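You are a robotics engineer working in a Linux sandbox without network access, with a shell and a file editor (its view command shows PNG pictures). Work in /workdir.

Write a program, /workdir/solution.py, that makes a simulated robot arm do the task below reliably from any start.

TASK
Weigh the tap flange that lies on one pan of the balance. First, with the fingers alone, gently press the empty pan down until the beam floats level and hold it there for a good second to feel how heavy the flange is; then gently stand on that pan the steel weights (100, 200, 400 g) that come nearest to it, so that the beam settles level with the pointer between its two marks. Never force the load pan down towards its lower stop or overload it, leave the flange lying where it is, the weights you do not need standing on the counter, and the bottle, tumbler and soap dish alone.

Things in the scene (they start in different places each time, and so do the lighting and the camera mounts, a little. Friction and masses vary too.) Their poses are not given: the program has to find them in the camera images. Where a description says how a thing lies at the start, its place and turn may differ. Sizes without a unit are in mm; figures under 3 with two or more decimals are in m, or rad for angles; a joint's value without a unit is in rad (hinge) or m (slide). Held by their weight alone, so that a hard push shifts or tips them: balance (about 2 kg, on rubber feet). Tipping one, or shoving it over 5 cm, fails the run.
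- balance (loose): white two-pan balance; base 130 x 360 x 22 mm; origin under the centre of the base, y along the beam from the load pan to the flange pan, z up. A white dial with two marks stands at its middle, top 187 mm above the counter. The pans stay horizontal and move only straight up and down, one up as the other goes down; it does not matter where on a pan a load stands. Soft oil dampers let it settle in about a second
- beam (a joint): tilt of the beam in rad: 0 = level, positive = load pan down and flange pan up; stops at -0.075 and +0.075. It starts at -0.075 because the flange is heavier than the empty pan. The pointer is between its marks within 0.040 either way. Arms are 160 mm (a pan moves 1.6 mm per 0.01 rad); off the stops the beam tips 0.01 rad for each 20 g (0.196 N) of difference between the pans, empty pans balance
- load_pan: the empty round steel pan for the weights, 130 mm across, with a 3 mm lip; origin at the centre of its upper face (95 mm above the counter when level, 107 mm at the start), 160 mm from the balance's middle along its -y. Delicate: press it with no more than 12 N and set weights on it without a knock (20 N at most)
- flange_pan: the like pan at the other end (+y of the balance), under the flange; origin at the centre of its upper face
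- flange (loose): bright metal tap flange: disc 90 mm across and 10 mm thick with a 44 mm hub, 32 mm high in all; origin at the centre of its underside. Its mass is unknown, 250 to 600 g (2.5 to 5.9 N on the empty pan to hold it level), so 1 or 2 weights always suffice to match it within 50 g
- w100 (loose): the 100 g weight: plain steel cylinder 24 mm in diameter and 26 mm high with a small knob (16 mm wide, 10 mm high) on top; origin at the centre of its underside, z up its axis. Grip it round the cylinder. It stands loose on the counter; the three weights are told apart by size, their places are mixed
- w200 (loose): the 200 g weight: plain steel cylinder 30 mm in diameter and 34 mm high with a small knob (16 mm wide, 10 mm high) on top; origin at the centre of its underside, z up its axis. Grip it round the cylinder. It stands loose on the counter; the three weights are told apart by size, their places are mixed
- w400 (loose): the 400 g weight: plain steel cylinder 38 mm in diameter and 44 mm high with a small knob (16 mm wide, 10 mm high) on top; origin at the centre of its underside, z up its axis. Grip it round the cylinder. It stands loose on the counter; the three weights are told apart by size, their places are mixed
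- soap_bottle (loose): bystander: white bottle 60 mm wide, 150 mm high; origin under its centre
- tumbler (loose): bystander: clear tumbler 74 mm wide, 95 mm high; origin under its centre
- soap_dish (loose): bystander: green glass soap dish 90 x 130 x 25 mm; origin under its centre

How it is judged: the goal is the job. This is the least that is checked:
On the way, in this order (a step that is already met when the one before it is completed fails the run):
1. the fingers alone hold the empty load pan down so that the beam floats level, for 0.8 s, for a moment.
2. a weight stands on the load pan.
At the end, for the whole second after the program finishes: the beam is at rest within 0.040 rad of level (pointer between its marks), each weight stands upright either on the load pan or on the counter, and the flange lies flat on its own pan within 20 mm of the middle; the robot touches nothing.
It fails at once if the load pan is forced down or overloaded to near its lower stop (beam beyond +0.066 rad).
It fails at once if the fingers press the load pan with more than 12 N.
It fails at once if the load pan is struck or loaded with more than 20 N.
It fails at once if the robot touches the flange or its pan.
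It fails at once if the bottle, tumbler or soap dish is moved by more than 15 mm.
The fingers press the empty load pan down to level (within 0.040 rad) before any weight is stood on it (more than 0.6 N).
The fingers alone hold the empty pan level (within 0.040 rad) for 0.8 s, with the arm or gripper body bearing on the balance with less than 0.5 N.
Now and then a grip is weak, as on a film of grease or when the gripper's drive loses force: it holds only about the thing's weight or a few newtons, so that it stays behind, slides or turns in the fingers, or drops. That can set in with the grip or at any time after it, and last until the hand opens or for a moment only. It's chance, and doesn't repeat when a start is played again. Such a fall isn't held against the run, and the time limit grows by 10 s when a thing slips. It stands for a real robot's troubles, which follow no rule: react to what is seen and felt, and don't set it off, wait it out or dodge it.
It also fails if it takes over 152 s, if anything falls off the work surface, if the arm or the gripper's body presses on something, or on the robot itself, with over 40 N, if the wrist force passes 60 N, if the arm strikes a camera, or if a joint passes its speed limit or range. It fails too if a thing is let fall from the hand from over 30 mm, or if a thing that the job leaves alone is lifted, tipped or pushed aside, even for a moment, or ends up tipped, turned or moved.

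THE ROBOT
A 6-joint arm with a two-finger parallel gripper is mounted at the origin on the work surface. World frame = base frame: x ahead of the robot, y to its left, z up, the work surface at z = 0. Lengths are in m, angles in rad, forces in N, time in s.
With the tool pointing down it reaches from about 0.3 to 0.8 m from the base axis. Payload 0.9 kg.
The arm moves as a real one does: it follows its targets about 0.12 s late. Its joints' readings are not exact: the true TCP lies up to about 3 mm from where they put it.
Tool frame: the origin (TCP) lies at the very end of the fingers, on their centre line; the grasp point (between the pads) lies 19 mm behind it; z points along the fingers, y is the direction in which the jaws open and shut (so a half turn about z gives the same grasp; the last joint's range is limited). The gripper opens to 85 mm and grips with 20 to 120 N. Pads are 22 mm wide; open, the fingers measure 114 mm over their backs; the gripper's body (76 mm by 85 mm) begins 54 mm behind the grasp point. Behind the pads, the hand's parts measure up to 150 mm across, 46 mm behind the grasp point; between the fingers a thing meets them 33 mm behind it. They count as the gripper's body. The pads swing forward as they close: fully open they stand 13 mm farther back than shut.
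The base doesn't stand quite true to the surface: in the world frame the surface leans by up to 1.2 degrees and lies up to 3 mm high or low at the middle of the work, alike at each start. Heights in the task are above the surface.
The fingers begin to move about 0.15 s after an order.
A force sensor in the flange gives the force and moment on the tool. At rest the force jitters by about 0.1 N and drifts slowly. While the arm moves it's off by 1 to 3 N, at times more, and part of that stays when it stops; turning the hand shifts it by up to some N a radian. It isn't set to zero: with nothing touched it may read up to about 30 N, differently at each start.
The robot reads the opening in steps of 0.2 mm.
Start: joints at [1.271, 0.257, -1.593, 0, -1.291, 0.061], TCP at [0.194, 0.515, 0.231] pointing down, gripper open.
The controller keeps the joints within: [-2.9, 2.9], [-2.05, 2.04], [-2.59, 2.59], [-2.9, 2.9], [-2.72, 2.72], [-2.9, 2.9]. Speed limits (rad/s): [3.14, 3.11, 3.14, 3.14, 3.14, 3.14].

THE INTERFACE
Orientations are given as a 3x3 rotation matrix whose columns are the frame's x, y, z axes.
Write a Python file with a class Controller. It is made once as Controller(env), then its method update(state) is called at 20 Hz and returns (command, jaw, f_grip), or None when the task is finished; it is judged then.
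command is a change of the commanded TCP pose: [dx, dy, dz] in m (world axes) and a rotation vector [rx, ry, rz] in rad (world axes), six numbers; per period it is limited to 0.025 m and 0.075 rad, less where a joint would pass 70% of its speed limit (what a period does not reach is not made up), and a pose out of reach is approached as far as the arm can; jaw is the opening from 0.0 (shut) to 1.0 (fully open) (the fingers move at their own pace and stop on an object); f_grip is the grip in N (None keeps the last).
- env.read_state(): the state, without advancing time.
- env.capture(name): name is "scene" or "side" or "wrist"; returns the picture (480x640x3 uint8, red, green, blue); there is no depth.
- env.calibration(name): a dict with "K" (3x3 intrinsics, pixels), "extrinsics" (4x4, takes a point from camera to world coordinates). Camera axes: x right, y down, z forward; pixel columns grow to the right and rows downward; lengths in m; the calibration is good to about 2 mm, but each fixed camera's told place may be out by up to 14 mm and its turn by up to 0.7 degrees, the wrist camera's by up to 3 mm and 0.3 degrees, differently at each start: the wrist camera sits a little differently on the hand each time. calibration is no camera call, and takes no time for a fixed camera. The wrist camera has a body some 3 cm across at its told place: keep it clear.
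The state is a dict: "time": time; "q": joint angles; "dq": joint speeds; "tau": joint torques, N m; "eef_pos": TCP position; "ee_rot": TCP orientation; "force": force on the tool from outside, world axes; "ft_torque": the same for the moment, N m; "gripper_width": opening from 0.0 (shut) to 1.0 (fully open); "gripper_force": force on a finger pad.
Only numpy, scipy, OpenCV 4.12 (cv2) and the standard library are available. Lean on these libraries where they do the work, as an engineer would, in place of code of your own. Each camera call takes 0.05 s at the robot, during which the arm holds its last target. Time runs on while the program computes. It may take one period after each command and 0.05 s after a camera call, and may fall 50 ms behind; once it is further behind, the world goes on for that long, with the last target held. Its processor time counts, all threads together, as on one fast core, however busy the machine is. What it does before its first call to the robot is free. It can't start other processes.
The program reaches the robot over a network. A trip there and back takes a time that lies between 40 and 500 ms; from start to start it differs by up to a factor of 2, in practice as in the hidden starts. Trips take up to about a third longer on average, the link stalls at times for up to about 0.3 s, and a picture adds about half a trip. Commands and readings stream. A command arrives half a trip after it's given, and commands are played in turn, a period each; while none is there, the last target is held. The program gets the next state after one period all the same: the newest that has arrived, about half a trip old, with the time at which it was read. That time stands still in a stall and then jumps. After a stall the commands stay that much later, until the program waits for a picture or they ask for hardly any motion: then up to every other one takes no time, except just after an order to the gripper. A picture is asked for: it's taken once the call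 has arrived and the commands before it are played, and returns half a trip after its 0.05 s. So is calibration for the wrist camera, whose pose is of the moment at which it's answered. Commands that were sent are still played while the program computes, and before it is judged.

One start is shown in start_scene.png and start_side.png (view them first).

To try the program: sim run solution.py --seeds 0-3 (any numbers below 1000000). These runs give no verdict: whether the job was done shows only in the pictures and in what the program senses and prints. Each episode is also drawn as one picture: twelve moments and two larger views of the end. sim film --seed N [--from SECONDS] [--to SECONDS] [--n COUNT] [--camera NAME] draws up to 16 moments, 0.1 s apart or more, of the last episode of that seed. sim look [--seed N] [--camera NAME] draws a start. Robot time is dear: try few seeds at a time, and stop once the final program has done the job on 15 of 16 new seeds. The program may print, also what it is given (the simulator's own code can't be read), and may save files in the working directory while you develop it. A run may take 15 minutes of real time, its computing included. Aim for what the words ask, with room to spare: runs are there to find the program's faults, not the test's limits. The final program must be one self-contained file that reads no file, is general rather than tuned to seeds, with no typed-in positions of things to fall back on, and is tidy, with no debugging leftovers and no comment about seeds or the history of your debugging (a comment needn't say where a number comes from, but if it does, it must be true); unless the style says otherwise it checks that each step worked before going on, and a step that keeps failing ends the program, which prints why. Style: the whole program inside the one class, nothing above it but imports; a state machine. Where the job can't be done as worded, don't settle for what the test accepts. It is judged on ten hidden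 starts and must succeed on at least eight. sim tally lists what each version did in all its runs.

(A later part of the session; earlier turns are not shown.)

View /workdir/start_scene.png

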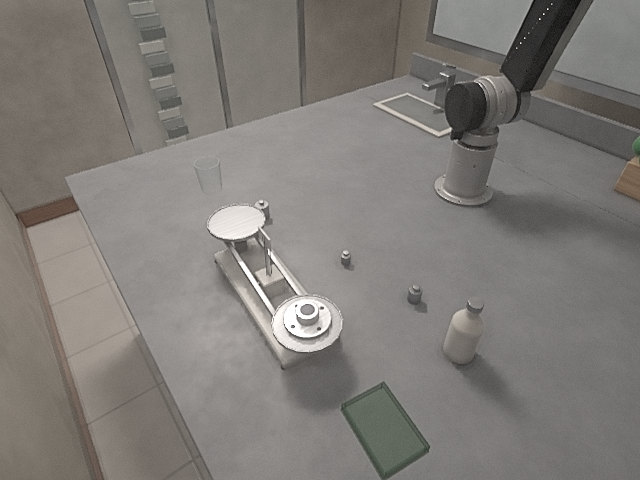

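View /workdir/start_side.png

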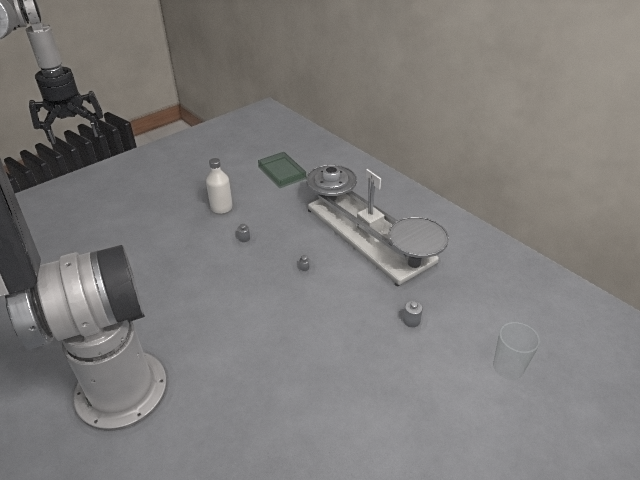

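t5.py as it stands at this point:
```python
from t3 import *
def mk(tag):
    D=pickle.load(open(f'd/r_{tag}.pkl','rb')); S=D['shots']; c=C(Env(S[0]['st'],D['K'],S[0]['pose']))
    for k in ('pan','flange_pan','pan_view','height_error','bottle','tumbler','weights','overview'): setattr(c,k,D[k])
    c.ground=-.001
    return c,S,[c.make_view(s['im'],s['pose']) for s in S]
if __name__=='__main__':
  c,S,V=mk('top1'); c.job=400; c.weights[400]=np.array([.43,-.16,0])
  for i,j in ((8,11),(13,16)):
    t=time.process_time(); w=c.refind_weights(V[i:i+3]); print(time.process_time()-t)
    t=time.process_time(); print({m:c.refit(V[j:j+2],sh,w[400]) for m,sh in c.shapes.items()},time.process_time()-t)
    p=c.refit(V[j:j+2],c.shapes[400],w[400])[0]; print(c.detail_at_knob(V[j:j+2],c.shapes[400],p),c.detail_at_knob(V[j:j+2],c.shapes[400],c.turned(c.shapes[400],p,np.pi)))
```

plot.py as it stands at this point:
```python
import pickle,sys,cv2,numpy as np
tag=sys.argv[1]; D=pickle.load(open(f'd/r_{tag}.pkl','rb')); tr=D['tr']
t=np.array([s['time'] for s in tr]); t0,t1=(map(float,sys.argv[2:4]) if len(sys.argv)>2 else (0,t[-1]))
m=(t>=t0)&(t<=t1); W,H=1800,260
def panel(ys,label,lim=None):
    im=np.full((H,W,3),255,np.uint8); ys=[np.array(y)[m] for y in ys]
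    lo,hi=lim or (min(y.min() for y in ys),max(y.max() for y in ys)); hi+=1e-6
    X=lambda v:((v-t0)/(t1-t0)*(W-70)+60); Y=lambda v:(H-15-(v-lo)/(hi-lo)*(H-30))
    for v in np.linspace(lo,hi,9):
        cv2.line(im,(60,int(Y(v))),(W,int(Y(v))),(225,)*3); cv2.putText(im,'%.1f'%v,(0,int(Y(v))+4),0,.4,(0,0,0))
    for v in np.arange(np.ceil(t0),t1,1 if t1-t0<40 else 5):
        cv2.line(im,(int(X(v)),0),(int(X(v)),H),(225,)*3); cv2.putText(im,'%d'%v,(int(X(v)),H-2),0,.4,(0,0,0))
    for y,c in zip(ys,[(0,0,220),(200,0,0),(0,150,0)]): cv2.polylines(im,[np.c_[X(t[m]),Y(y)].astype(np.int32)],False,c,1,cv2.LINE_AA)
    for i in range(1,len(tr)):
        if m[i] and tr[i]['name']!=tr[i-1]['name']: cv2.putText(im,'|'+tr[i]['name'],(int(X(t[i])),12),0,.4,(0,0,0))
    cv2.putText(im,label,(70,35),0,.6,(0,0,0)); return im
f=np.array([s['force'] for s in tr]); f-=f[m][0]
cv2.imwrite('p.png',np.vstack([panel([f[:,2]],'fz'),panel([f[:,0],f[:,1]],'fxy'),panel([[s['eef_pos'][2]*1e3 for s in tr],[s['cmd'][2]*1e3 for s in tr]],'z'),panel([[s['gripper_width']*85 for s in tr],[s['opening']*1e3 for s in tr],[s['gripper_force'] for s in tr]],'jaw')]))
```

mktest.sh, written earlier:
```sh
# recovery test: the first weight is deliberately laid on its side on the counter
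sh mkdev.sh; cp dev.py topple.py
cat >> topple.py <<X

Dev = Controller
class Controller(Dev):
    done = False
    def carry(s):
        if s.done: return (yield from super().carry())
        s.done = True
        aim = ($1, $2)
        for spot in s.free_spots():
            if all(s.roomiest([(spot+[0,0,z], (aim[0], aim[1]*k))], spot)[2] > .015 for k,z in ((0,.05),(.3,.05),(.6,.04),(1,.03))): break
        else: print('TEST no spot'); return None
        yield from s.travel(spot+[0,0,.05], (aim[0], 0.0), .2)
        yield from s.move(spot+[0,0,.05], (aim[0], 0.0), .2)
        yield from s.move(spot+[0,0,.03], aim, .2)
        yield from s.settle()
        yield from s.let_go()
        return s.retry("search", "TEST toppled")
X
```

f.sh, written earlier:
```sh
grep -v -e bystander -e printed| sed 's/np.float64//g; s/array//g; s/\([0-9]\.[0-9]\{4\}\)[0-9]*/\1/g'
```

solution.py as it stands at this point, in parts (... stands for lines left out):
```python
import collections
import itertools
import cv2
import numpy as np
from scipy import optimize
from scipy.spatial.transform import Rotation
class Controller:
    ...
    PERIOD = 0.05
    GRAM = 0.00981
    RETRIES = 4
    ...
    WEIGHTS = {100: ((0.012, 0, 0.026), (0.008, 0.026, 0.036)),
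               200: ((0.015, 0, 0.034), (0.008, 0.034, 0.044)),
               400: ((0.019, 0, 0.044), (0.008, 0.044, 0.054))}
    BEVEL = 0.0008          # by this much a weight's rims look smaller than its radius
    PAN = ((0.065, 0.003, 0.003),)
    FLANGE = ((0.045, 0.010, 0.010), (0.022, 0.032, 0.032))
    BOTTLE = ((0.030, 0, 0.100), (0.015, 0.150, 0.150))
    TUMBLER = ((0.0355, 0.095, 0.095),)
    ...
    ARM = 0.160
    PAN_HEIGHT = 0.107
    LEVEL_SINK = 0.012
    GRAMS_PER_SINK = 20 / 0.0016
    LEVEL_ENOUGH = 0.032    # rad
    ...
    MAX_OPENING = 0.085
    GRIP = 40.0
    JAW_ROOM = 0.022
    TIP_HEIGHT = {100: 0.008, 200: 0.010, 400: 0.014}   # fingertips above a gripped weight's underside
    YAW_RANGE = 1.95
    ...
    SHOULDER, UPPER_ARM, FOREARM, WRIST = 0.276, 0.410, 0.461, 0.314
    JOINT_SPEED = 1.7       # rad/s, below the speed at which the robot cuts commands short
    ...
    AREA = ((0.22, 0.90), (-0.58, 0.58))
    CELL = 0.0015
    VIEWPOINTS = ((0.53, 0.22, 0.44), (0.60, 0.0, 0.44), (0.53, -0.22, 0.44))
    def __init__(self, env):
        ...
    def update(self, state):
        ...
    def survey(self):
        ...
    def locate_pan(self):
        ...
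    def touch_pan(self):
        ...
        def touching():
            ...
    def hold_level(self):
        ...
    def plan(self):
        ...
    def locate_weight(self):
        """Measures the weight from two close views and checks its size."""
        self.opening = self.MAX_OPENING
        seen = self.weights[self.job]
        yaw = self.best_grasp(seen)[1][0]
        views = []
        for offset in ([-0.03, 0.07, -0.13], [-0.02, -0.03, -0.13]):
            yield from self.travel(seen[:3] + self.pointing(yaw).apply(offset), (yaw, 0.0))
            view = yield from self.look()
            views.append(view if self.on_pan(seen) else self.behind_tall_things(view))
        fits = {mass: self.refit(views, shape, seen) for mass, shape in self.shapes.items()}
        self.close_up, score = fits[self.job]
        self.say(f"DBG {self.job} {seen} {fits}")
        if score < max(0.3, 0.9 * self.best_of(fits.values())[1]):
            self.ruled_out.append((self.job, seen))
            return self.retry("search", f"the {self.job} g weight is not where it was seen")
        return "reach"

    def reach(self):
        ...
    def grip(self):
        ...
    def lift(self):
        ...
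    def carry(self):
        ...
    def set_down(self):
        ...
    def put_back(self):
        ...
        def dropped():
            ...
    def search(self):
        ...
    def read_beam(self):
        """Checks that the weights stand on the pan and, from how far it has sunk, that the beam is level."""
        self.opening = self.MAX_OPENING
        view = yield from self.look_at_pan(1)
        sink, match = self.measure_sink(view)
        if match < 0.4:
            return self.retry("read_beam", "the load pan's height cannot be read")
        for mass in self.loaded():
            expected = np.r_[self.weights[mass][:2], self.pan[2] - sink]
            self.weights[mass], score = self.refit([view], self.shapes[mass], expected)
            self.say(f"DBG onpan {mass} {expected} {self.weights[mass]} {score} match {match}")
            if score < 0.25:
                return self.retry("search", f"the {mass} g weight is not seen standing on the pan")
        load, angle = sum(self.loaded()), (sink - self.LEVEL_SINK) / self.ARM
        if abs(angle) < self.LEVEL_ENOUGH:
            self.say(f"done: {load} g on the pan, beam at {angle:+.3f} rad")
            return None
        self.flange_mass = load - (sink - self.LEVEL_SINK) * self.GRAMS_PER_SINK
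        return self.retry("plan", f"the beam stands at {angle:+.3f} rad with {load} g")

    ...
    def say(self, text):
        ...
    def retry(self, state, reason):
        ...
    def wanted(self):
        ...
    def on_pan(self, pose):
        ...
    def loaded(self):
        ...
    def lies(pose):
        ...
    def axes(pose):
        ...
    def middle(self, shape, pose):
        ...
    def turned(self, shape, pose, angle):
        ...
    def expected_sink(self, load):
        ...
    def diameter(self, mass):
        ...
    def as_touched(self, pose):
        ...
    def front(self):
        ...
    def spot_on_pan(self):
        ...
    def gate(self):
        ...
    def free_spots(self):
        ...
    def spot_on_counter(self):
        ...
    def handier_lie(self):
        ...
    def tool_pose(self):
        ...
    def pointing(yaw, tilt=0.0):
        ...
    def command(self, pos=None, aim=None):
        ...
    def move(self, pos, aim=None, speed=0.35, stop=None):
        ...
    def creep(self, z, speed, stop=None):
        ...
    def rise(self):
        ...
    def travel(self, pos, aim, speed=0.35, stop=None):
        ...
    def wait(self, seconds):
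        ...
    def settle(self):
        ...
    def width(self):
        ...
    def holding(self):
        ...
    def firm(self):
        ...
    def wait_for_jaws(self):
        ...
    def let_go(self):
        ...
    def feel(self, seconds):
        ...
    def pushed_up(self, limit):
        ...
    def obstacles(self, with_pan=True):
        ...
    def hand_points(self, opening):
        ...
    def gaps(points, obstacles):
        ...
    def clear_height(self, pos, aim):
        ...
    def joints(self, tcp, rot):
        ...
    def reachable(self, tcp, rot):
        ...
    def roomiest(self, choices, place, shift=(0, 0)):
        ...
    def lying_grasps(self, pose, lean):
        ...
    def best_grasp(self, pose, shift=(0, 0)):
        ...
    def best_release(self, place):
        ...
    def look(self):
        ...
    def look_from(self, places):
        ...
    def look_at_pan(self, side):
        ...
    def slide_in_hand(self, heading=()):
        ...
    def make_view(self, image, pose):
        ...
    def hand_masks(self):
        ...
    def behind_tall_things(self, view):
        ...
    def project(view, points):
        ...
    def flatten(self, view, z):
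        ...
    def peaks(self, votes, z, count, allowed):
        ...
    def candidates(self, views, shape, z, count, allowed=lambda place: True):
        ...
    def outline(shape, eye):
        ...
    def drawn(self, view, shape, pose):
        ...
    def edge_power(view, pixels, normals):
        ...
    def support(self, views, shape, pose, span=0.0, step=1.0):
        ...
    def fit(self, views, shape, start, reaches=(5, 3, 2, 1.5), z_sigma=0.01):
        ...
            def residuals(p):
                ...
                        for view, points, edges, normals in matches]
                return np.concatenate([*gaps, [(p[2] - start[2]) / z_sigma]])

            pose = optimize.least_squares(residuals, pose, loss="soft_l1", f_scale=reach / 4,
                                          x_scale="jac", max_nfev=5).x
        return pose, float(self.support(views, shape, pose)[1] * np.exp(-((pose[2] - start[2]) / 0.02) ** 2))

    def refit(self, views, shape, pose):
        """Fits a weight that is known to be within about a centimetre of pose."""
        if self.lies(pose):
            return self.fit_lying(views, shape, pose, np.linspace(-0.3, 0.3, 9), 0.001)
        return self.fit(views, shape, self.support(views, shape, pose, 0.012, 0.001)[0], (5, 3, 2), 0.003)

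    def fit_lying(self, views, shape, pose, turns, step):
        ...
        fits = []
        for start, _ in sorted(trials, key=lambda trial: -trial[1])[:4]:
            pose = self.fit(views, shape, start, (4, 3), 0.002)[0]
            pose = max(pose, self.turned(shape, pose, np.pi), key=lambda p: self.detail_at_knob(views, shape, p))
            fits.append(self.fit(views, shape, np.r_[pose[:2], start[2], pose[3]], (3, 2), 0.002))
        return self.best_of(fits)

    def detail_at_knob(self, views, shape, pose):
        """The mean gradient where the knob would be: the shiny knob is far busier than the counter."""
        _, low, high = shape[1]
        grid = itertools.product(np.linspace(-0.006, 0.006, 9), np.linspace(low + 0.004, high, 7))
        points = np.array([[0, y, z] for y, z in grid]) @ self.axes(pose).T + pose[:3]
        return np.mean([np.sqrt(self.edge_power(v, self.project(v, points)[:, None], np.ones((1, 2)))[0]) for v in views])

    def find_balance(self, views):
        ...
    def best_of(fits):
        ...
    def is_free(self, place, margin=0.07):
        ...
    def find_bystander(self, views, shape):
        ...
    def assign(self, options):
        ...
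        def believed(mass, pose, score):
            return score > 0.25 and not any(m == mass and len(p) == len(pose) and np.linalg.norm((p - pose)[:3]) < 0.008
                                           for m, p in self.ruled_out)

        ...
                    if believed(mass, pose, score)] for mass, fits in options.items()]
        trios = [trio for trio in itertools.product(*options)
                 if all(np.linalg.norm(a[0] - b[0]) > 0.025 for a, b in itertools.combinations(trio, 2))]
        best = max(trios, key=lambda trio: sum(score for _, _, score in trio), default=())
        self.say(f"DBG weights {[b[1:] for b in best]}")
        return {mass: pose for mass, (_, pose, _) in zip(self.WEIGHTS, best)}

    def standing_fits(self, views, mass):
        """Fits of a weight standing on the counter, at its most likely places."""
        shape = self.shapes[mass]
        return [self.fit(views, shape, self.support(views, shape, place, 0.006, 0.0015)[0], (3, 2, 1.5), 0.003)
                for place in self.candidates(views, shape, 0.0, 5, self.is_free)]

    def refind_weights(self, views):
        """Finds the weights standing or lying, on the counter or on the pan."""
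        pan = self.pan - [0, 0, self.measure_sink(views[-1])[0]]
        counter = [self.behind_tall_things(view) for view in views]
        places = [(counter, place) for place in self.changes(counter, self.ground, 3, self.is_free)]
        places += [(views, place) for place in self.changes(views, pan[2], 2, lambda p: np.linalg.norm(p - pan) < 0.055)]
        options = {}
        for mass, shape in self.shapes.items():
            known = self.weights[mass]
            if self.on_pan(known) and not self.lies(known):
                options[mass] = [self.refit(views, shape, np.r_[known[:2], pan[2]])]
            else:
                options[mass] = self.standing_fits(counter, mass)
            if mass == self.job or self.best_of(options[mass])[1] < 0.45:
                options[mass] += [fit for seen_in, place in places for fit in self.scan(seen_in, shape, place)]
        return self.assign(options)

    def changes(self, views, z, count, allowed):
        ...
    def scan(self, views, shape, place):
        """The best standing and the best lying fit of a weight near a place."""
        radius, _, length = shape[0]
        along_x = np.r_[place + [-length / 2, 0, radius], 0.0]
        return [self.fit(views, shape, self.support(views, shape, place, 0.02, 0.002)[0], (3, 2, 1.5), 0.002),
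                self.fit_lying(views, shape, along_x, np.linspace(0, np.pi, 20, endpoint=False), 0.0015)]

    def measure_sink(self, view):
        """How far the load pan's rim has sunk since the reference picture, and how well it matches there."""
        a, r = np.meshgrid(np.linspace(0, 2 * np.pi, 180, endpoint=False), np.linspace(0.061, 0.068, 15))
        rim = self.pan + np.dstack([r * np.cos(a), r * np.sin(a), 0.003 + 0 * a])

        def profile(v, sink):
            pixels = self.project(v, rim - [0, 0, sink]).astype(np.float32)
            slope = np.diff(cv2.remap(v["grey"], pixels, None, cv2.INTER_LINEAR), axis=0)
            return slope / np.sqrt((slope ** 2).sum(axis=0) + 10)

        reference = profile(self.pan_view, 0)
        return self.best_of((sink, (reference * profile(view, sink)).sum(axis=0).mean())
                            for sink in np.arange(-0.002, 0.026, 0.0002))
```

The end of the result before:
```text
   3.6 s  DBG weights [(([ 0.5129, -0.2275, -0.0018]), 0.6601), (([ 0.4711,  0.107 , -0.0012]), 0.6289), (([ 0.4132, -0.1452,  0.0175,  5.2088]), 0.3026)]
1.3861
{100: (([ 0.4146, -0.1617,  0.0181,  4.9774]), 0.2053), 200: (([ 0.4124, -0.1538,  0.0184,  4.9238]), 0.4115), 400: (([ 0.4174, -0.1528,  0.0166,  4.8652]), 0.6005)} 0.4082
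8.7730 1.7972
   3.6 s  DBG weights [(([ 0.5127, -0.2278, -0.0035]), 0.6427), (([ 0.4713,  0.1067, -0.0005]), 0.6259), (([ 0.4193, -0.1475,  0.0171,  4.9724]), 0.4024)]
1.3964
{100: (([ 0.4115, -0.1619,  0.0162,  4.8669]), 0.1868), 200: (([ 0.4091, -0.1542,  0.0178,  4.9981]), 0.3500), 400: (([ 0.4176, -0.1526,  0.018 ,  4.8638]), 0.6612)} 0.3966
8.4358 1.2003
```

```bash
cd /workdir; cat > ed5.py <<'E'
s=open('solution.py').read()
def R(a,b,n=1):
    global s
    assert s.count(a)==n,(s.count(a),a); s=s.replace(a,b)
def B(a,b,new):
    global s
    i=s.index(a); j=s.index(b,i); s=s[:i]+new+s[j:]
B('    def refit(','    def detail_at_knob','''    def fit_standing(self, views, shape, place, span, step):
        """Fits a weight that stands within span of a place."""
        return self.fit(views, shape, self.support(views, shape, place, span, step)[0], (4, 3, 2), 0.003)

    def fit_lying(self, views, shape, place):
        """Fits a weight that lies near a place, at any heading, and finds which end has the knob."""
        radius, _, length = shape[0]
        along_x = np.r_[place + [-length / 2, 0, radius], 0.0]
        trials = [self.support(views, shape, self.turned(shape, along_x, a), 0.018, 0.0012)
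                  for a in np.linspace(0, np.pi, 24, endpoint=False)]
        fits = []
        for start, _ in sorted(trials, key=lambda trial: -trial[1])[:4]:
            pose = self.fit(views, shape, start, (4, 3), 0.002)[0]
            pose = max(pose, self.turned(shape, pose, np.pi), key=lambda p: self.detail_at_knob(views, shape, p))
            fits.append(self.fit(views, shape, np.r_[pose[:2], start[2], pose[3]], (3, 2), 0.002))
        return self.best_of(fits)

    def fit_fallen(self, views, shape, place):
        """The fits of a weight that may stand or lie near a place."""
        return [self.fit_standing(views, shape, place, 0.02, 0.0012), self.fit_lying(views, shape, place)]

''')
B('    def scan(','    def measure_sink','')
R('self.scan(seen_in','self.fit_fallen(seen_in')
B('''        shape = self.shapes[mass]
        return [self.fit(views, shape, self.support''','    def refind','''        places = self.candidates(views, self.shapes[mass], self.ground, 5, self.is_free)
        return [self.fit_standing(views, self.shapes[mass], place, 0.006, 0.0015) for place in places]

''')
R('self.refit(views, shape, np.r_[known[:2], pan[2]])','self.fit_standing(views, shape, np.r_[known[:2], pan[2]], 0.012, 0.0015)')
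R('self.refit([view], self.shapes[mass], expected)','self.fit_standing([view], self.shapes[mass], expected, 0.012, 0.001)')
B('''        fits = {mass: self.refit(''','            self.ruled_out.append','''        self.close_up = self.identify(views, seen)
        if self.close_up is None:
''')
R('''    def standing_fits(''','''    def identify(self, views, seen):
        """The pose of the job's weight in close views, or None if it is not there or another size fits better."""
        shape = self.shapes[self.job]
        place = self.middle(shape, seen)
        place[2] = seen[2] - shape[0][0] * self.lies(seen)
        fits = [self.fit_standing(views, shape, place, 0.012, 0.001)]
        if self.lies(seen) or fits[0][1] < 0.45:
            fits += self.fit_fallen(views, shape, place)
        pose, score = self.best_of(fits)
        others = [] if self.lies(pose) else [self.fit_standing(views, other, pose, 0.006, 0.001)
                                             for mass, other in self.shapes.items() if mass != self.job]
        self.say(f"DBG {self.job} {seen} {fits} {[o[1] for o in others]}")
        return pose if score > max(0.33, 0.9 * self.best_of(others)[1]) else None

    def standing_fits(''')
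R('return score > 0.25 and not any','return score > 0.22 and not any')
open('solution.py','w').write(s)
E
python3 ed5.py; sed -i '/c.refit/d' t5.py; cat >> t5.py <<'E'
    t=time.process_time(); print(c.identify(V[j:j+2],w[400]),time.process_time()-t)
E
python3 t5.py | sh f.sh; sh mktest.sh 1.9 0.85;  sim run topple.py --seeds 18 | sh f.sh; sh mktest.sh 0.0 0.9;  sim run topple.py --seeds 12 | sh f.sh
```

```text
   3.6 s  DBG weights [(([ 0.5126, -0.2277, -0.0024]), 0.6542), (([ 0.4708,  0.1068, -0.0008]), 0.6309), (([ 0.4149, -0.1448,  0.018 ,  5.1475]), 0.3210)]
1.5996
   3.6 s  DBG 400 [ 0.4149 -0.1448  0.018   5.1475] [(([ 0.4128, -0.1635,  0.001 ]), 0.1747), (([ 0.412 , -0.1643,  0.0038]), 0.1541), (([ 0.4174, -0.1528,  0.0169,  4.8657]), 0.6025)] []
[ 0.4174 -0.1528  0.0169  4.8657] 0.2831
   3.6 s  DBG weights [(([ 0.5127, -0.2278, -0.0038]), 0.6504), (([ 0.4709,  0.1066, -0.0003]), 0.6333), (([ 0.4156, -0.1465,  0.0191,  5.1364]), 0.2910)]
1.6968
   3.6 s  DBG 400 [ 0.4156 -0.1465  0.0191  5.1364] [(([ 0.4239, -0.1596,  0.0015]), 0.1146), (([ 0.4119, -0.1808, -0.0027]), 0.1027), (([ 0.4175, -0.1526,  0.0183,  4.8659]), 0.6603)] []
[ 0.4175 -0.1526  0.0183  4.8659] 0.2684
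seed 18: ran (113.62 s, 3.44 s of it while the program computed)
  peaks (forces smoothed over 0.04 s; joint_speed as a share of its limit): {'wrist_N': 14.28, 'joint_speed': 0.5}
       8.1 s  DBG weights [(([ 0.4137, -0.1487, -0.0005]), 0.5945), (([0.5025, 0.1649, 0.0025]), 0.5473), (([0.5278, 0.0236, 0.0016]), 0.6714)]
      27.5 s  the flange feels like 292 g (pads 2.80 N, wrist 3.47 N)
      32.5 s  DBG 100 [ 0.4137 -0.1487 -0.0005] [(([ 0.4164, -0.1509, -0.0013]), 0.5599)] [0.3775, 0.1713]
      32.5 s  DBG grasp [ 0.4164 -0.1509  0.0087] ((2.2204e-16), (0.0)) 0.02
      38.3 s  DBG inhand [ -0.1502  -1.7134 -12.786 ] 0.6079 [0.35, 0.43, 0.49, 0.54, 0.6, 0.61, 0.61, 0.59, 0.55]
      40.7 s  trying again: the 100 g weight slipped as it was lifted
      44.0 s  DBG inhand [-0.6798 -1.6144 -0.4774] 0.5744 [0.54, 0.57, 0.55, 0.55, 0.5, 0.33, 0.18, 0.21, 0.22]
      50.1 s  trying again: TEST toppled
      60.2 s  DBG weights [(([ 0.4215, -0.1103,  0.0105,  1.8616]), 0.4645), (([0.5018, 0.1648, 0.0026]), 0.5543), (([0.5276, 0.0234, 0.0013]), 0.6599)]
      66.5 s  DBG 100 [ 0.4215 -0.1103  0.0105  1.8616] [(([ 0.426 , -0.1031, -0.0002]), 0.2726), (([ 0.426 , -0.1032, -0.0001]), 0.2695), (([ 0.4217, -0.1085,  0.0104,  1.8508]), 0.4768)] []
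      66.5 s  DBG grasp [ 0.4178 -0.095   0.0129] ((-1.2908), -0.7853) 0.02
      73.3 s  DBG inhand [-0.5155 -2.1982 -2.4449] 0.5094 [0.35, 0.5, 0.51, 0.5, 0.47, 0.25, 0.25, 0.28, 0.3]
      73.3 s  DBG release [ 0.6486 -0.1223  0.1076] [ 0.6496 -0.1217  0.1238] ((0.5850), (0.7853)) 0.02
      82.5 s  DBG inhand [-0.6843 -2.3937 -2.053 ] 0.5705 [0.36, 0.57, 0.54, 0.15, 0.24, 0.31, 0.31, 0.13, 0.12]
      82.5 s  DBG contact [ 0.6496 -0.1217  0.1238] False
      86.8 s  the 100 g weight is set on the pan
      93.2 s  DBG 200 [0.5018 0.1648 0.0026] [(([0.5   , 0.1662, 0.0023]), 0.6969)] [0.5320, 0.3628]
      93.2 s  DBG grasp [0.5    0.1662 0.0142] ((-0.585), (0.0)) 0.02
      99.0 s  DBG inhand [-1.3011 -1.1937  0.4606] 0.6029 [0.59, 0.6, 0.58, 0.55, 0.41, 0.38, 0.23, 0.16, 0.19]
      99.0 s  DBG release [ 0.5895 -0.112   0.1076] [ 0.5897 -0.112   0.1203] ((2.2204e-16), (0.0)) 0.02
     104.5 s  DBG inhand [-0.37   -1.5101  0.5549] 0.5483 [0.55, 0.54, 0.53, 0.5, 0.46, 0.32, 0.2, 0.18, 0.23]
     104.5 s  DBG contact [ 0.5897 -0.112   0.1203] True
     108.9 s  the 200 g weight is set on the pan
     112.0 s  DBG onpan 200 [ 0.5895 -0.112   0.0958] [ 0.5875 -0.1146  0.0944] 0.4570 match 0.8187
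     112.0 s  DBG onpan 100 [ 0.6486 -0.1223  0.0958] [ 0.6446 -0.1252  0.0982] 0.7095 match 0.8187
     112.0 s  done: 300 g on the pan, beam at -0.001 rad
    TAG 296286
seed 18 drawn, picture: /workdir/pics/film_30_18.png
1 run
seed 12: ran (112.87 s, 3.12 s of it while the program computed)
  peaks (forces smoothed over 0.04 s; joint_speed as a share of its limit): {'wrist_N': 16.01, 'joint_speed': 0.51}
       9.2 s  DBG weights [(([ 0.4914, -0.2217, -0.0014]), 0.5691), (([0.5016, 0.1738, 0.0023]), 0.6349), (([ 0.4455, -0.0289,  0.0005]), 0.6481)]
      29.2 s  the flange feels like 258 g (pads 2.47 N, wrist 2.96 N)
      34.8 s  DBG 100 [ 0.4914 -0.2217 -0.0014] [(([ 0.4939, -0.2228, -0.0015]), 0.6547)] [0.4236, 0.1914]
      34.8 s  DBG grasp [ 0.4939 -0.2228  0.0099] ((2.2204e-16), (0.0)) 0.02
      41.1 s  DBG inhand [ 1.588  -0.9375  4.0624] 0.5411 [0.54, 0.52, 0.47, 0.37, 0.19, 0.21, 0.2, 0.18, 0.23]
      45.5 s  trying again: TEST toppled
      55.7 s  DBG weights [(([ 0.3752, -0.2217,  0.0089, -0.094 ]), 0.4832), (([0.5013, 0.1739, 0.002 ]), 0.6467), (([ 0.4452, -0.029 , -0.0002]), 0.6436)]
      62.3 s  DBG 100 [ 0.3752 -0.2217  0.0089 -0.094 ] [(([ 0.3915, -0.2204, -0.004 ]), 0.2567), (([ 0.3921, -0.2204, -0.0047]), 0.2491), (([ 0.3765, -0.2256,  0.0091, -0.0392]), 0.6274)] []
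      62.3 s  DBG grasp [ 0.3905 -0.2262  0.013 ] ((-0.0392), 0.7853) 0.02
      69.6 s  DBG inhand [ 2.4587 -1.0484  2.9457] 0.7680 [0.77, 0.75, 0.21, 0.22, 0.16, 0.08, 0.05, 0.06, 0.05]
      69.6 s  DBG release [ 0.6678 -0.1375  0.1062] [ 0.6669 -0.1384  0.1238] ((0.78), (-0.7853)) 0.02
      77.7 s  DBG inhand [-1.0269 -1.9634 -1.1918] 0.7303 [0.66, 0.72, 0.73, 0.7, 0.65, 0.58, 0.5, 0.44, 0.32]
      77.7 s  DBG contact [ 0.6669 -0.1384  0.1238] False
      82.4 s  the 100 g weight is set on the pan
      90.7 s  DBG 200 [0.5013 0.1739 0.002 ] [(([0.4988, 0.1734, 0.0019]), 0.6817)] [0.4786, 0.3063]
      90.7 s  DBG grasp [0.4988 0.1734 0.0152] ((-0.585), (0.0)) 0.02
      97.0 s  DBG inhand [ 0.4222 -1.3782  3.4094] 0.6930 [0.69, 0.66, 0.62, 0.55, 0.43, 0.37, 0.3, 0.22, 0.21]
      97.0 s  DBG release [ 0.6083 -0.1295  0.1062] [ 0.6084 -0.1295  0.1204] ((2.2204e-16), (0.0)) 0.02
     103.2 s  DBG inhand [ 0.5313 -0.8287  2.5032] 0.6950 [0.7, 0.68, 0.65, 0.61, 0.54, 0.3, 0.18, 0.19, 0.22]
     103.2 s  DBG contact [ 0.6084 -0.1295  0.1204] True
     107.9 s  the 200 g weight is set on the pan
     111.2 s  DBG onpan 200 [ 0.6083 -0.1295  0.0906] [ 0.6064 -0.1315  0.092 ] 0.4822 match 0.9045
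     111.2 s  DBG onpan 100 [ 0.6678 -0.1375  0.0906] [ 0.668  -0.1394  0.0924] 0.5582 match 0.9045
     111.2 s  done: 300 g on the pan, beam at +0.023 rad
    TAG 225873
seed 12 drawn, picture: /workdir/pics/film_31_12.png
1 run
```

```bash
cd /workdir; sh mktest.sh -1.4 0.9; cat >> topple.py <<'E'
    laid = False
    def best_grasp(s, pose, shift=(0,0)):
        if s.lies(pose) and not s.laid: return s.roomiest(s.lying_grasps(pose, 0.0), pose, shift)
        return super().best_grasp(pose, shift)
    def handier_lie(s):
        s.laid = True
        return super().handier_lie()
E
sim run topple.py --seeds 19 | sh f.sh; cp dev.py wrong.py; cat >> wrong.py <<'E'

Dev = Controller
class Controller(Dev):
    def hold_level(s):
        r = yield from super().hold_level()
        s.flange_mass += 45
        return r
E
sim run wrong.py --seeds 8 | sh f.sh
```

```text
seed 19: ran (120.64 s, 3.97 s of it while the program computed)
  peaks (forces smoothed over 0.04 s; joint_speed as a share of its limit): {'wrist_N': 29.79, 'joint_speed': 0.49}
       8.9 s  DBG weights [(([ 0.5131, -0.2274, -0.0015]), 0.6611), (([ 0.4712,  0.1066, -0.0002]), 0.6412), (([ 0.4335, -0.1619, -0.0022]), 0.6762)]
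      28.4 s  the flange feels like 407 g (pads 3.93 N, wrist 4.34 N)
      33.7 s  DBG 400 [ 0.4335 -0.1619 -0.0022] [(([ 0.436 , -0.1636, -0.0018]), 0.6715)] [0.3458, 0.3564]
      33.7 s  DBG grasp [ 0.436  -0.1636  0.0177] ((2.2204e-16), (0.0)) 0.02
      39.9 s  DBG inhand [-0.1024  0.4893  0.5575] 0.5569 [0.54, 0.56, 0.53, 0.49, 0.38, 0.32, 0.3, 0.3, 0.21]
      44.9 s  trying again: TEST toppled
      55.1 s  DBG weights [(([ 0.5129, -0.2275, -0.0018]), 0.6536), (([ 0.4709,  0.1069, -0.0007]), 0.6302), (([ 0.4144, -0.1448,  0.0165,  5.1432]), 0.3144)]
      62.1 s  DBG 400 [ 0.4144 -0.1448  0.0165  5.1432] [(([ 0.4123, -0.1635,  0.0022]), 0.1665), (([ 0.4126, -0.163 ,  0.0009]), 0.1767), (([ 0.4175, -0.1533,  0.017 ,  4.8716]), 0.6249)] []
      62.1 s  DBG grasp [ 0.421  -0.1751  0.0119] ((-1.4116), 0.0) 0.02
      68.8 s  DBG inhand [ 0.7802  1.9406 -0.6179] 0.4786 [0.47, 0.48, 0.48, 0.43, 0.37, 0.22, 0.16, 0.14, 0.16]
      68.8 s  DBG release [ 0.4104 -0.1819  0.0175  7.854 ] [ 0.4104 -0.1601  0.0132] (1.5707, 0.0) 0.0
      74.4 s  DBG inhand [-0.7618 -1.7937 -0.5273] 0.6545 [0.63, 0.65, 0.64, 0.59, 0.54, 0.3, 0.21, 0.21, 0.2]
      74.4 s  DBG contact [ 0.4104 -0.1601  0.0132] False
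      80.5 s  the 400 g weight is set on the counter
      86.1 s  DBG 400 [ 0.4104 -0.1819  0.0175  7.854 ] [(([ 0.407 , -0.1563, -0.0035]), 0.2034), (([ 0.4076, -0.1404, -0.0036]), 0.1270), (([ 0.4103, -0.1826,  0.0173,  1.5729]), 0.6479)] []
      86.1 s  DBG grasp [ 0.4103 -0.1646  0.0201] ((-1.5687), -0.7853) 0.02
     100.9 s  DBG inhand [ 0.5091  1.2643 -1.8537] 0.5302 [0.51, 0.53, 0.53, 0.52, 0.33, 0.28, 0.29, 0.33, 0.31]
     100.9 s  DBG release [ 0.6209 -0.0917  0.1039] [ 0.6189 -0.0925  0.1277] ((0.3899), (0.7853)) 0.02
     109.6 s  DBG inhand [-2.6914 -0.2467  0.7502] 0.6297 [0.61, 0.63, 0.25, 0.17, 0.11, 0.18, 0.11, 0.07, 0.03]
     109.6 s  DBG contact [ 0.6189 -0.0925  0.1277] True
     114.9 s  the 400 g weight is set on the pan
     119.0 s  DBG onpan 400 [ 0.6209 -0.0917  0.0921] [ 0.6146 -0.0946  0.0945] 0.6418 match 0.9383
     119.0 s  done: 400 g on the pan, beam at -0.001 rad
    TAG 256689
seed 19 drawn, picture: /workdir/pics/film_32_19.png
1 run
seed 8: ran (150.42 s, 4.26 s of it while the program computed)
  peaks (forces smoothed over 0.04 s; joint_speed as a share of its limit): {'wrist_N': 21.24, 'joint_speed': 0.47}
       7.6 s  DBG weights [(([ 0.4793, -0.125 , -0.0014]), 0.5903), (([0.4123, 0.1395, 0.0003]), 0.5343), (([ 0.4199, -0.0545, -0.0012]), 0.6288)]
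      26.4 s  the flange feels like 409 g (pads 3.94 N, wrist 4.20 N)
      31.2 s  DBG 100 [ 0.4793 -0.125  -0.0014] [(([ 0.4837, -0.1249, -0.0006]), 0.5976)] [0.3796, 0.1920]
      31.2 s  DBG grasp [ 0.4837 -0.1249  0.0114] ((2.2204e-16), (0.0)) 0.02
      36.0 s  trying again: no firm grip on the 100 g weight
      38.6 s  DBG inhand [0.226  0.027  0.6411] 0.5255 [0.52, 0.53, 0.5, 0.49, 0.49, 0.34, 0.16, 0.07, 0.11]
      38.6 s  DBG release [ 0.7127 -0.1427  0.106 ] [ 0.713  -0.1427  0.1187] ((2.2204e-16), (0.0)) 0.02
      43.3 s  DBG inhand [0.7482 0.0675 1.533 ] 0.5280 [0.52, 0.53, 0.5, 0.43, 0.35, 0.4, 0.19, 0.19, 0.19]
      43.3 s  DBG contact [ 0.713  -0.1427  0.1187] False
      46.4 s  the 100 g weight is set on the pan
      51.6 s  DBG 400 [ 0.4199 -0.0545 -0.0012] [(([ 0.4225, -0.055 , -0.0019]), 0.7079)] [0.4635, 0.4031]
      51.6 s  DBG grasp [ 0.4225 -0.055   0.0161] ((2.2204e-16), (0.0)) 0.02
      57.2 s  DBG inhand [-0.0068 -0.3051  0.107 ] 0.5737 [0.52, 0.57, 0.54, 0.55, 0.34, 0.3, 0.24, 0.17, 0.17]
      57.2 s  DBG release [ 0.653  -0.1492  0.106 ] [ 0.6535 -0.1492  0.1248] ((2.2204e-16), (0.0)) 0.02
      61.9 s  DBG inhand [ 0.0182 -0.3964  0.1475] 0.6251 [0.59, 0.63, 0.61, 0.59, 0.56, 0.28, 0.24, 0.17, 0.19]
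      61.9 s  DBG contact [ 0.6535 -0.1492  0.1248] True
      66.0 s  the 400 g weight is set on the pan
      68.9 s  DBG onpan 400 [ 0.653  -0.1492  0.087 ] [ 0.6516 -0.1497  0.0885] 0.6580 match 0.8349
      68.9 s  DBG onpan 100 [ 0.7127 -0.1427  0.087 ] [ 0.7122 -0.1452  0.0869] 0.5247 match 0.8349
      68.9 s  trying again: the beam stands at +0.044 rad with 500 g
      72.7 s  DBG 100 [ 0.7122 -0.1452  0.0869] [(([ 0.7136, -0.1434,  0.0901]), 0.5175)] [0.3693, 0.1899]
      72.7 s  DBG grasp [ 0.7136 -0.1434  0.1021] ((2.2204e-16), (0.0)) 0.02
      78.7 s  DBG inhand [ 0.8242  0.0943 -1.1895] 0.5728 [0.52, 0.57, 0.57, 0.56, 0.49, 0.5, 0.19, 0.15, 0.15]
      78.7 s  DBG release [ 0.5571 -0.1916 -0.0012] [ 0.5571 -0.1916  0.0113] ((-0.1949), (0.0)) 0.0113
      82.7 s  DBG inhand [ 0.7062 -0.0308 -1.1804] 0.5747 [0.57, 0.57, 0.55, 0.51, 0.49, 0.43, 0.33, 0.22, 0.22]
      82.7 s  DBG contact [ 0.5571 -0.1916  0.0113] False
      87.7 s  the 100 g weight is set on the counter
      91.4 s  DBG onpan 400 [ 0.6516 -0.1497  0.106 ] [ 0.6481 -0.1466  0.1062] 0.1885 match 0.9432
      91.4 s  trying again: the 400 g weight is not seen standing on the pan
      98.7 s  DBG weights [(([ 0.5526, -0.1945, -0.003 ]), 0.5719), (([ 0.412 ,  0.1393, -0.0003]), 0.5384), (([ 0.44  , -0.178 ,  0.0173,  3.3049]), 0.5323)]
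     104.4 s  DBG 400 [ 0.44   -0.178   0.0173  3.3049] [(([ 0.4206, -0.1781,  0.0001]), 0.1548), (([ 0.4377, -0.1777, -0.0043]), 0.1896), (([ 0.444 , -0.1792,  0.0175,  3.2885]), 0.5702)] []
     104.4 s  DBG grasp [ 0.4223 -0.1824  0.0109] ((0.1469), -0.0) 0.02
     110.3 s  DBG inhand [0.5855 0.071  0.0632] 0.4489 [0.39, 0.45, 0.44, 0.42, 0.32, 0.27, 0.29, 0.24, 0.22]
     110.3 s  DBG release [ 0.4343 -0.1728  0.0178  1.5708] [ 0.4343 -0.1513  0.0119] (-1.5707, 0.0) 0.0
     114.0 s  DBG inhand [ 0.3459  0.1758 -0.8427] 0.4487 [0.41, 0.44, 0.45, 0.43, 0.31, 0.28, 0.21, 0.21, 0.23]
     114.0 s  DBG contact [ 0.4343 -0.1513  0.0119] False
     119.5 s  the 400 g weight is set on the counter
     127.5 s  DBG 400 [ 0.4343 -0.1728  0.0178  1.5708] [(([ 0.4423, -0.1509, -0.0006]), 0.2155), (([ 0.4422, -0.1506, -0.0011]), 0.2173), (([ 0.4357, -0.177 ,  0.0184,  1.5631]), 0.5994)] []
     127.5 s  DBG grasp [ 0.4358 -0.159   0.0196] ((1.5630), 0.7853) 0.02
     134.1 s  DBG inhand [ 0.1122  1.6036 -0.7386] 0.7667 [0.19, 0.77, 0.77, 0.16, 0.14, 0.16, 0.16, 0.12, 0.13]
     134.1 s  DBG release [ 0.7127 -0.1427  0.106 ] [ 0.7143 -0.1411  0.1282] ((0.78), (-0.7853)) 0.02
     140.4 s  DBG inhand [ 0.901   1.101  -1.0913] 0.5911 [0.56, 0.58, 0.59, 0.56, 0.5, 0.47, 0.41, 0.25, 0.25]
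     140.4 s  DBG contact [ 0.7143 -0.1411  0.1282] True
     144.8 s  the 400 g weight is set on the pan
     148.8 s  DBG onpan 400 [ 0.7127 -0.1427  0.0944] [ 0.7141 -0.142   0.0919] 0.6389 match 0.9071
     148.8 s  done: 400 g on the pan, beam at -0.002 rad
    TAG 477846
seed 8 drawn, picture: /workdir/pics/film_33_8.png
1 run
```

```bash
cd /workdir; sim film --seed 8 --from 78 --to 83 --n 12 --camera side; python3 plot.py 477846 72 90; cp p.png p1.png; python3 plot.py 256689 62 118; python3 -c "
import cv2,numpy as np
cv2.imwrite('p.png',np.vstack([cv2.imread('p1.png'),cv2.imread('p.png')]))"
```

View /workdir/p.png

```text
picture: /workdir/pics/part_0_8.png
```

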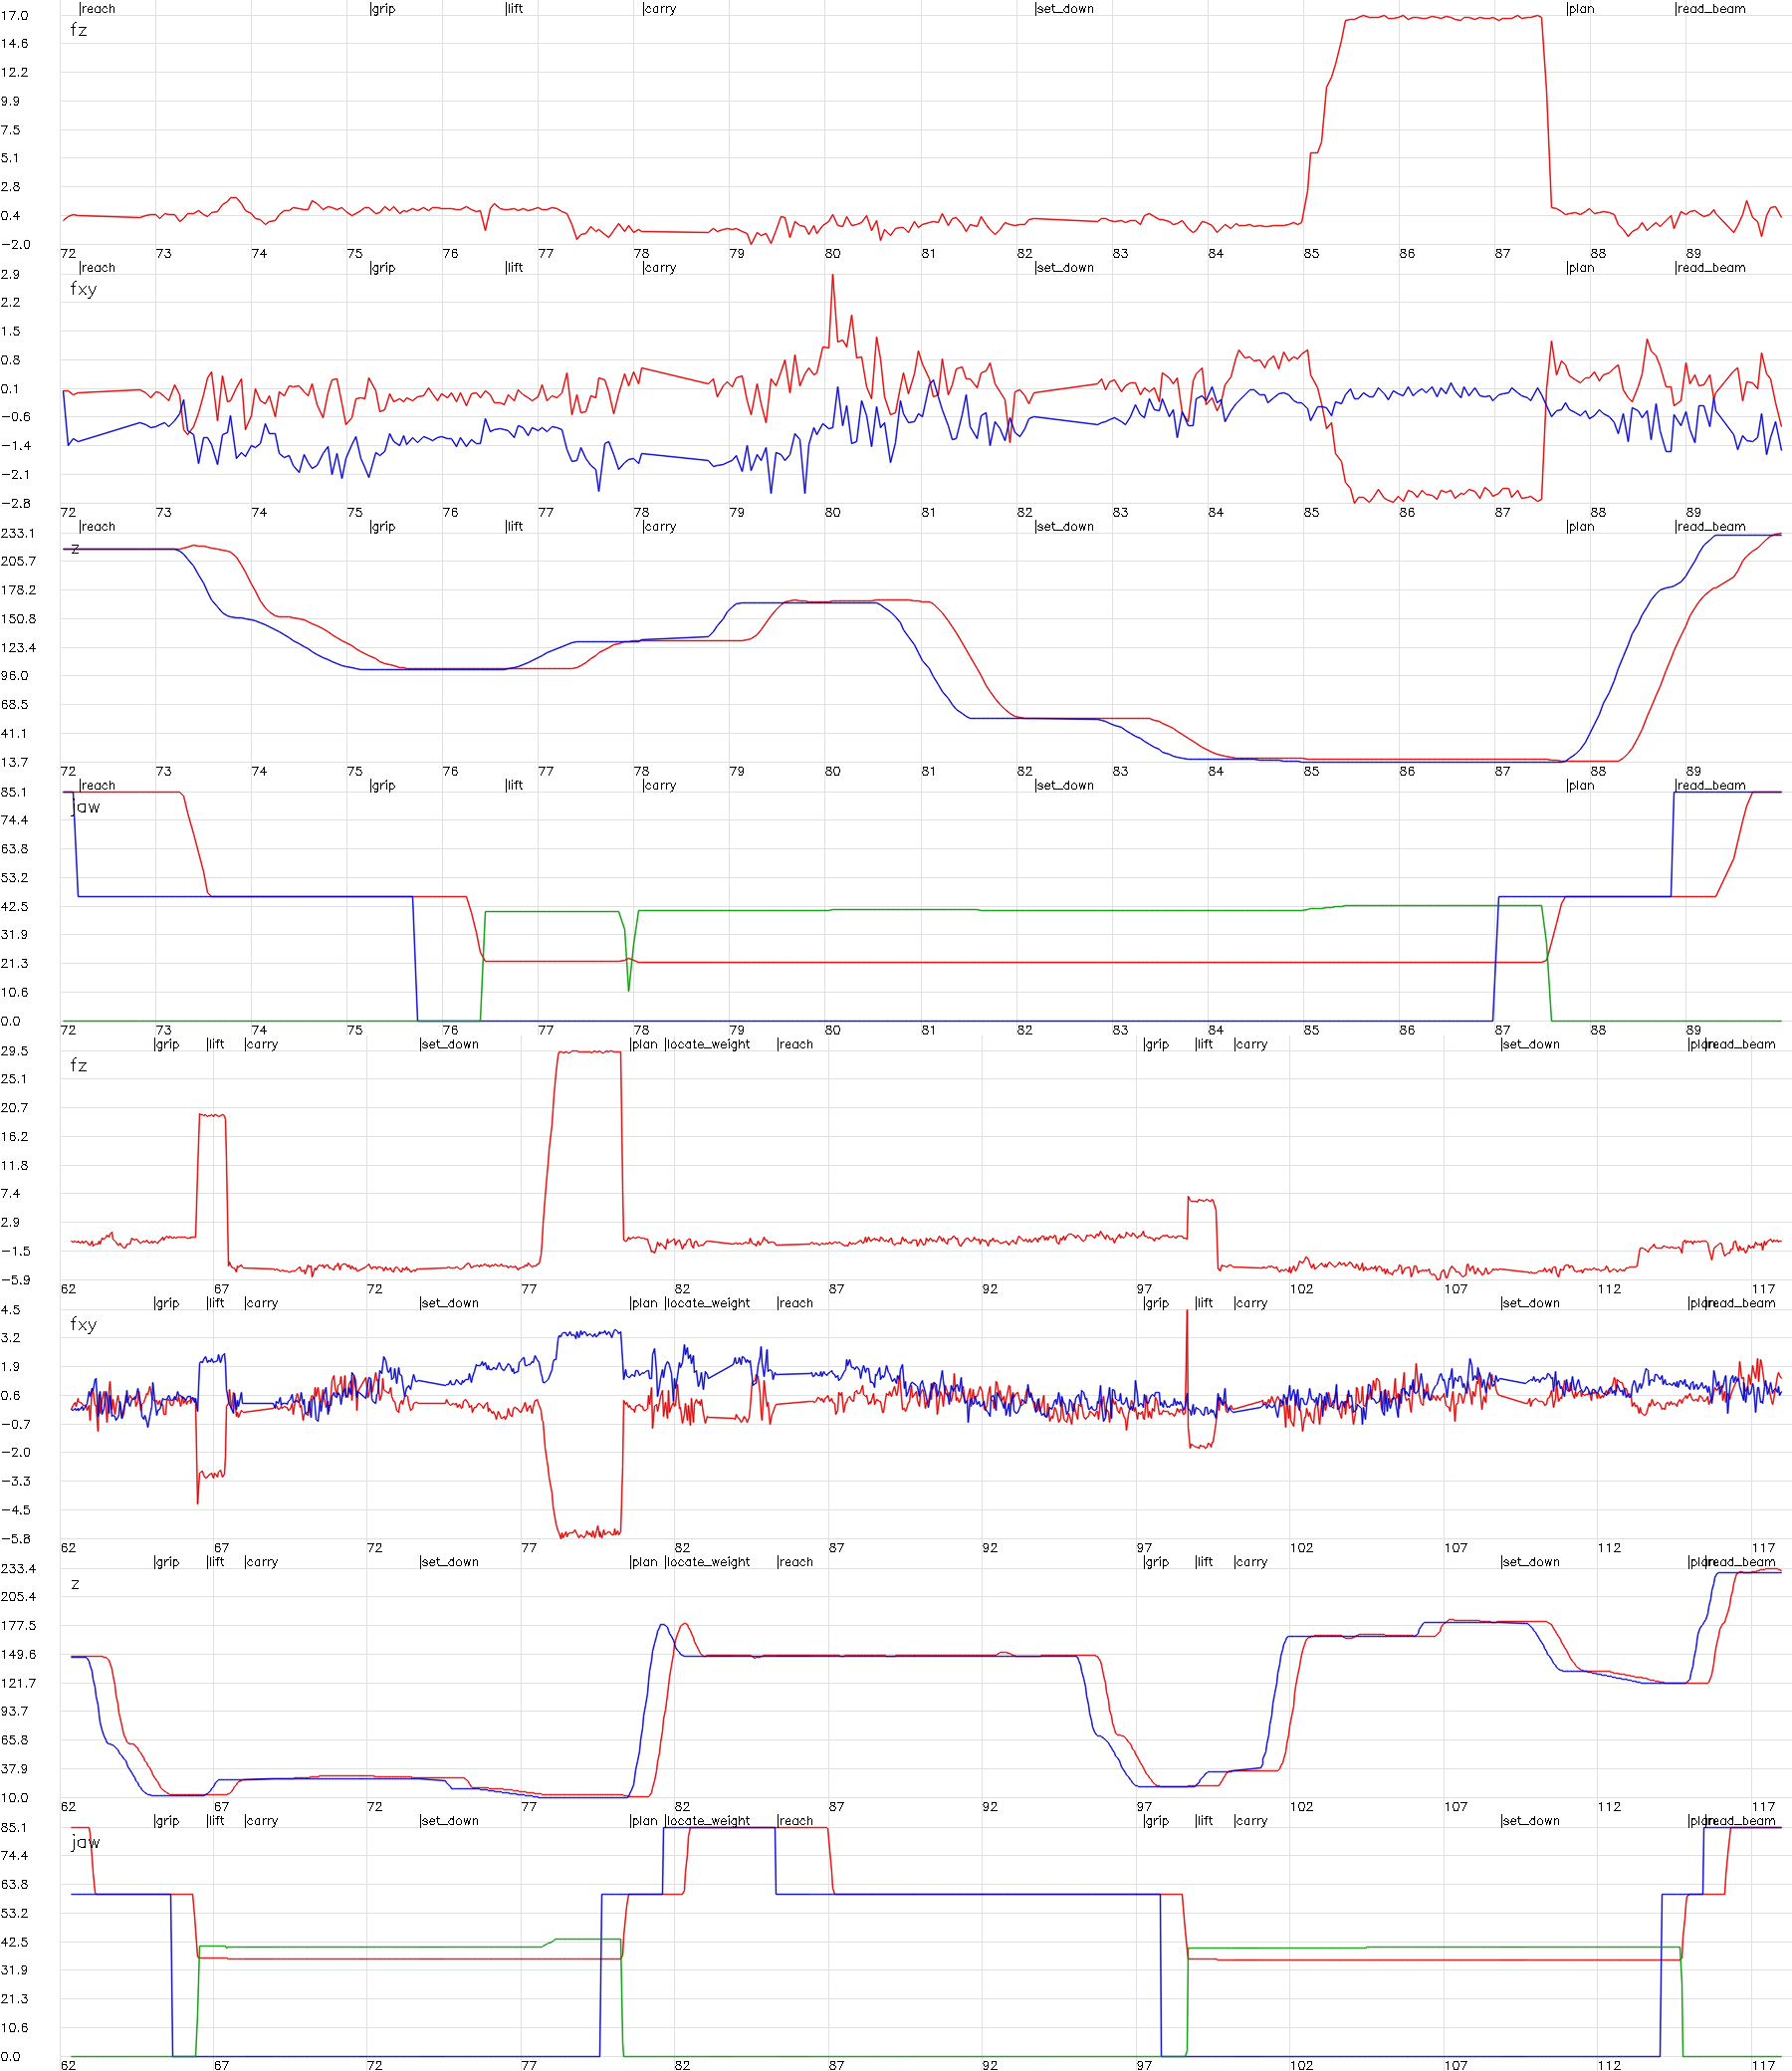

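View /workdir/pics/part_0_8.png

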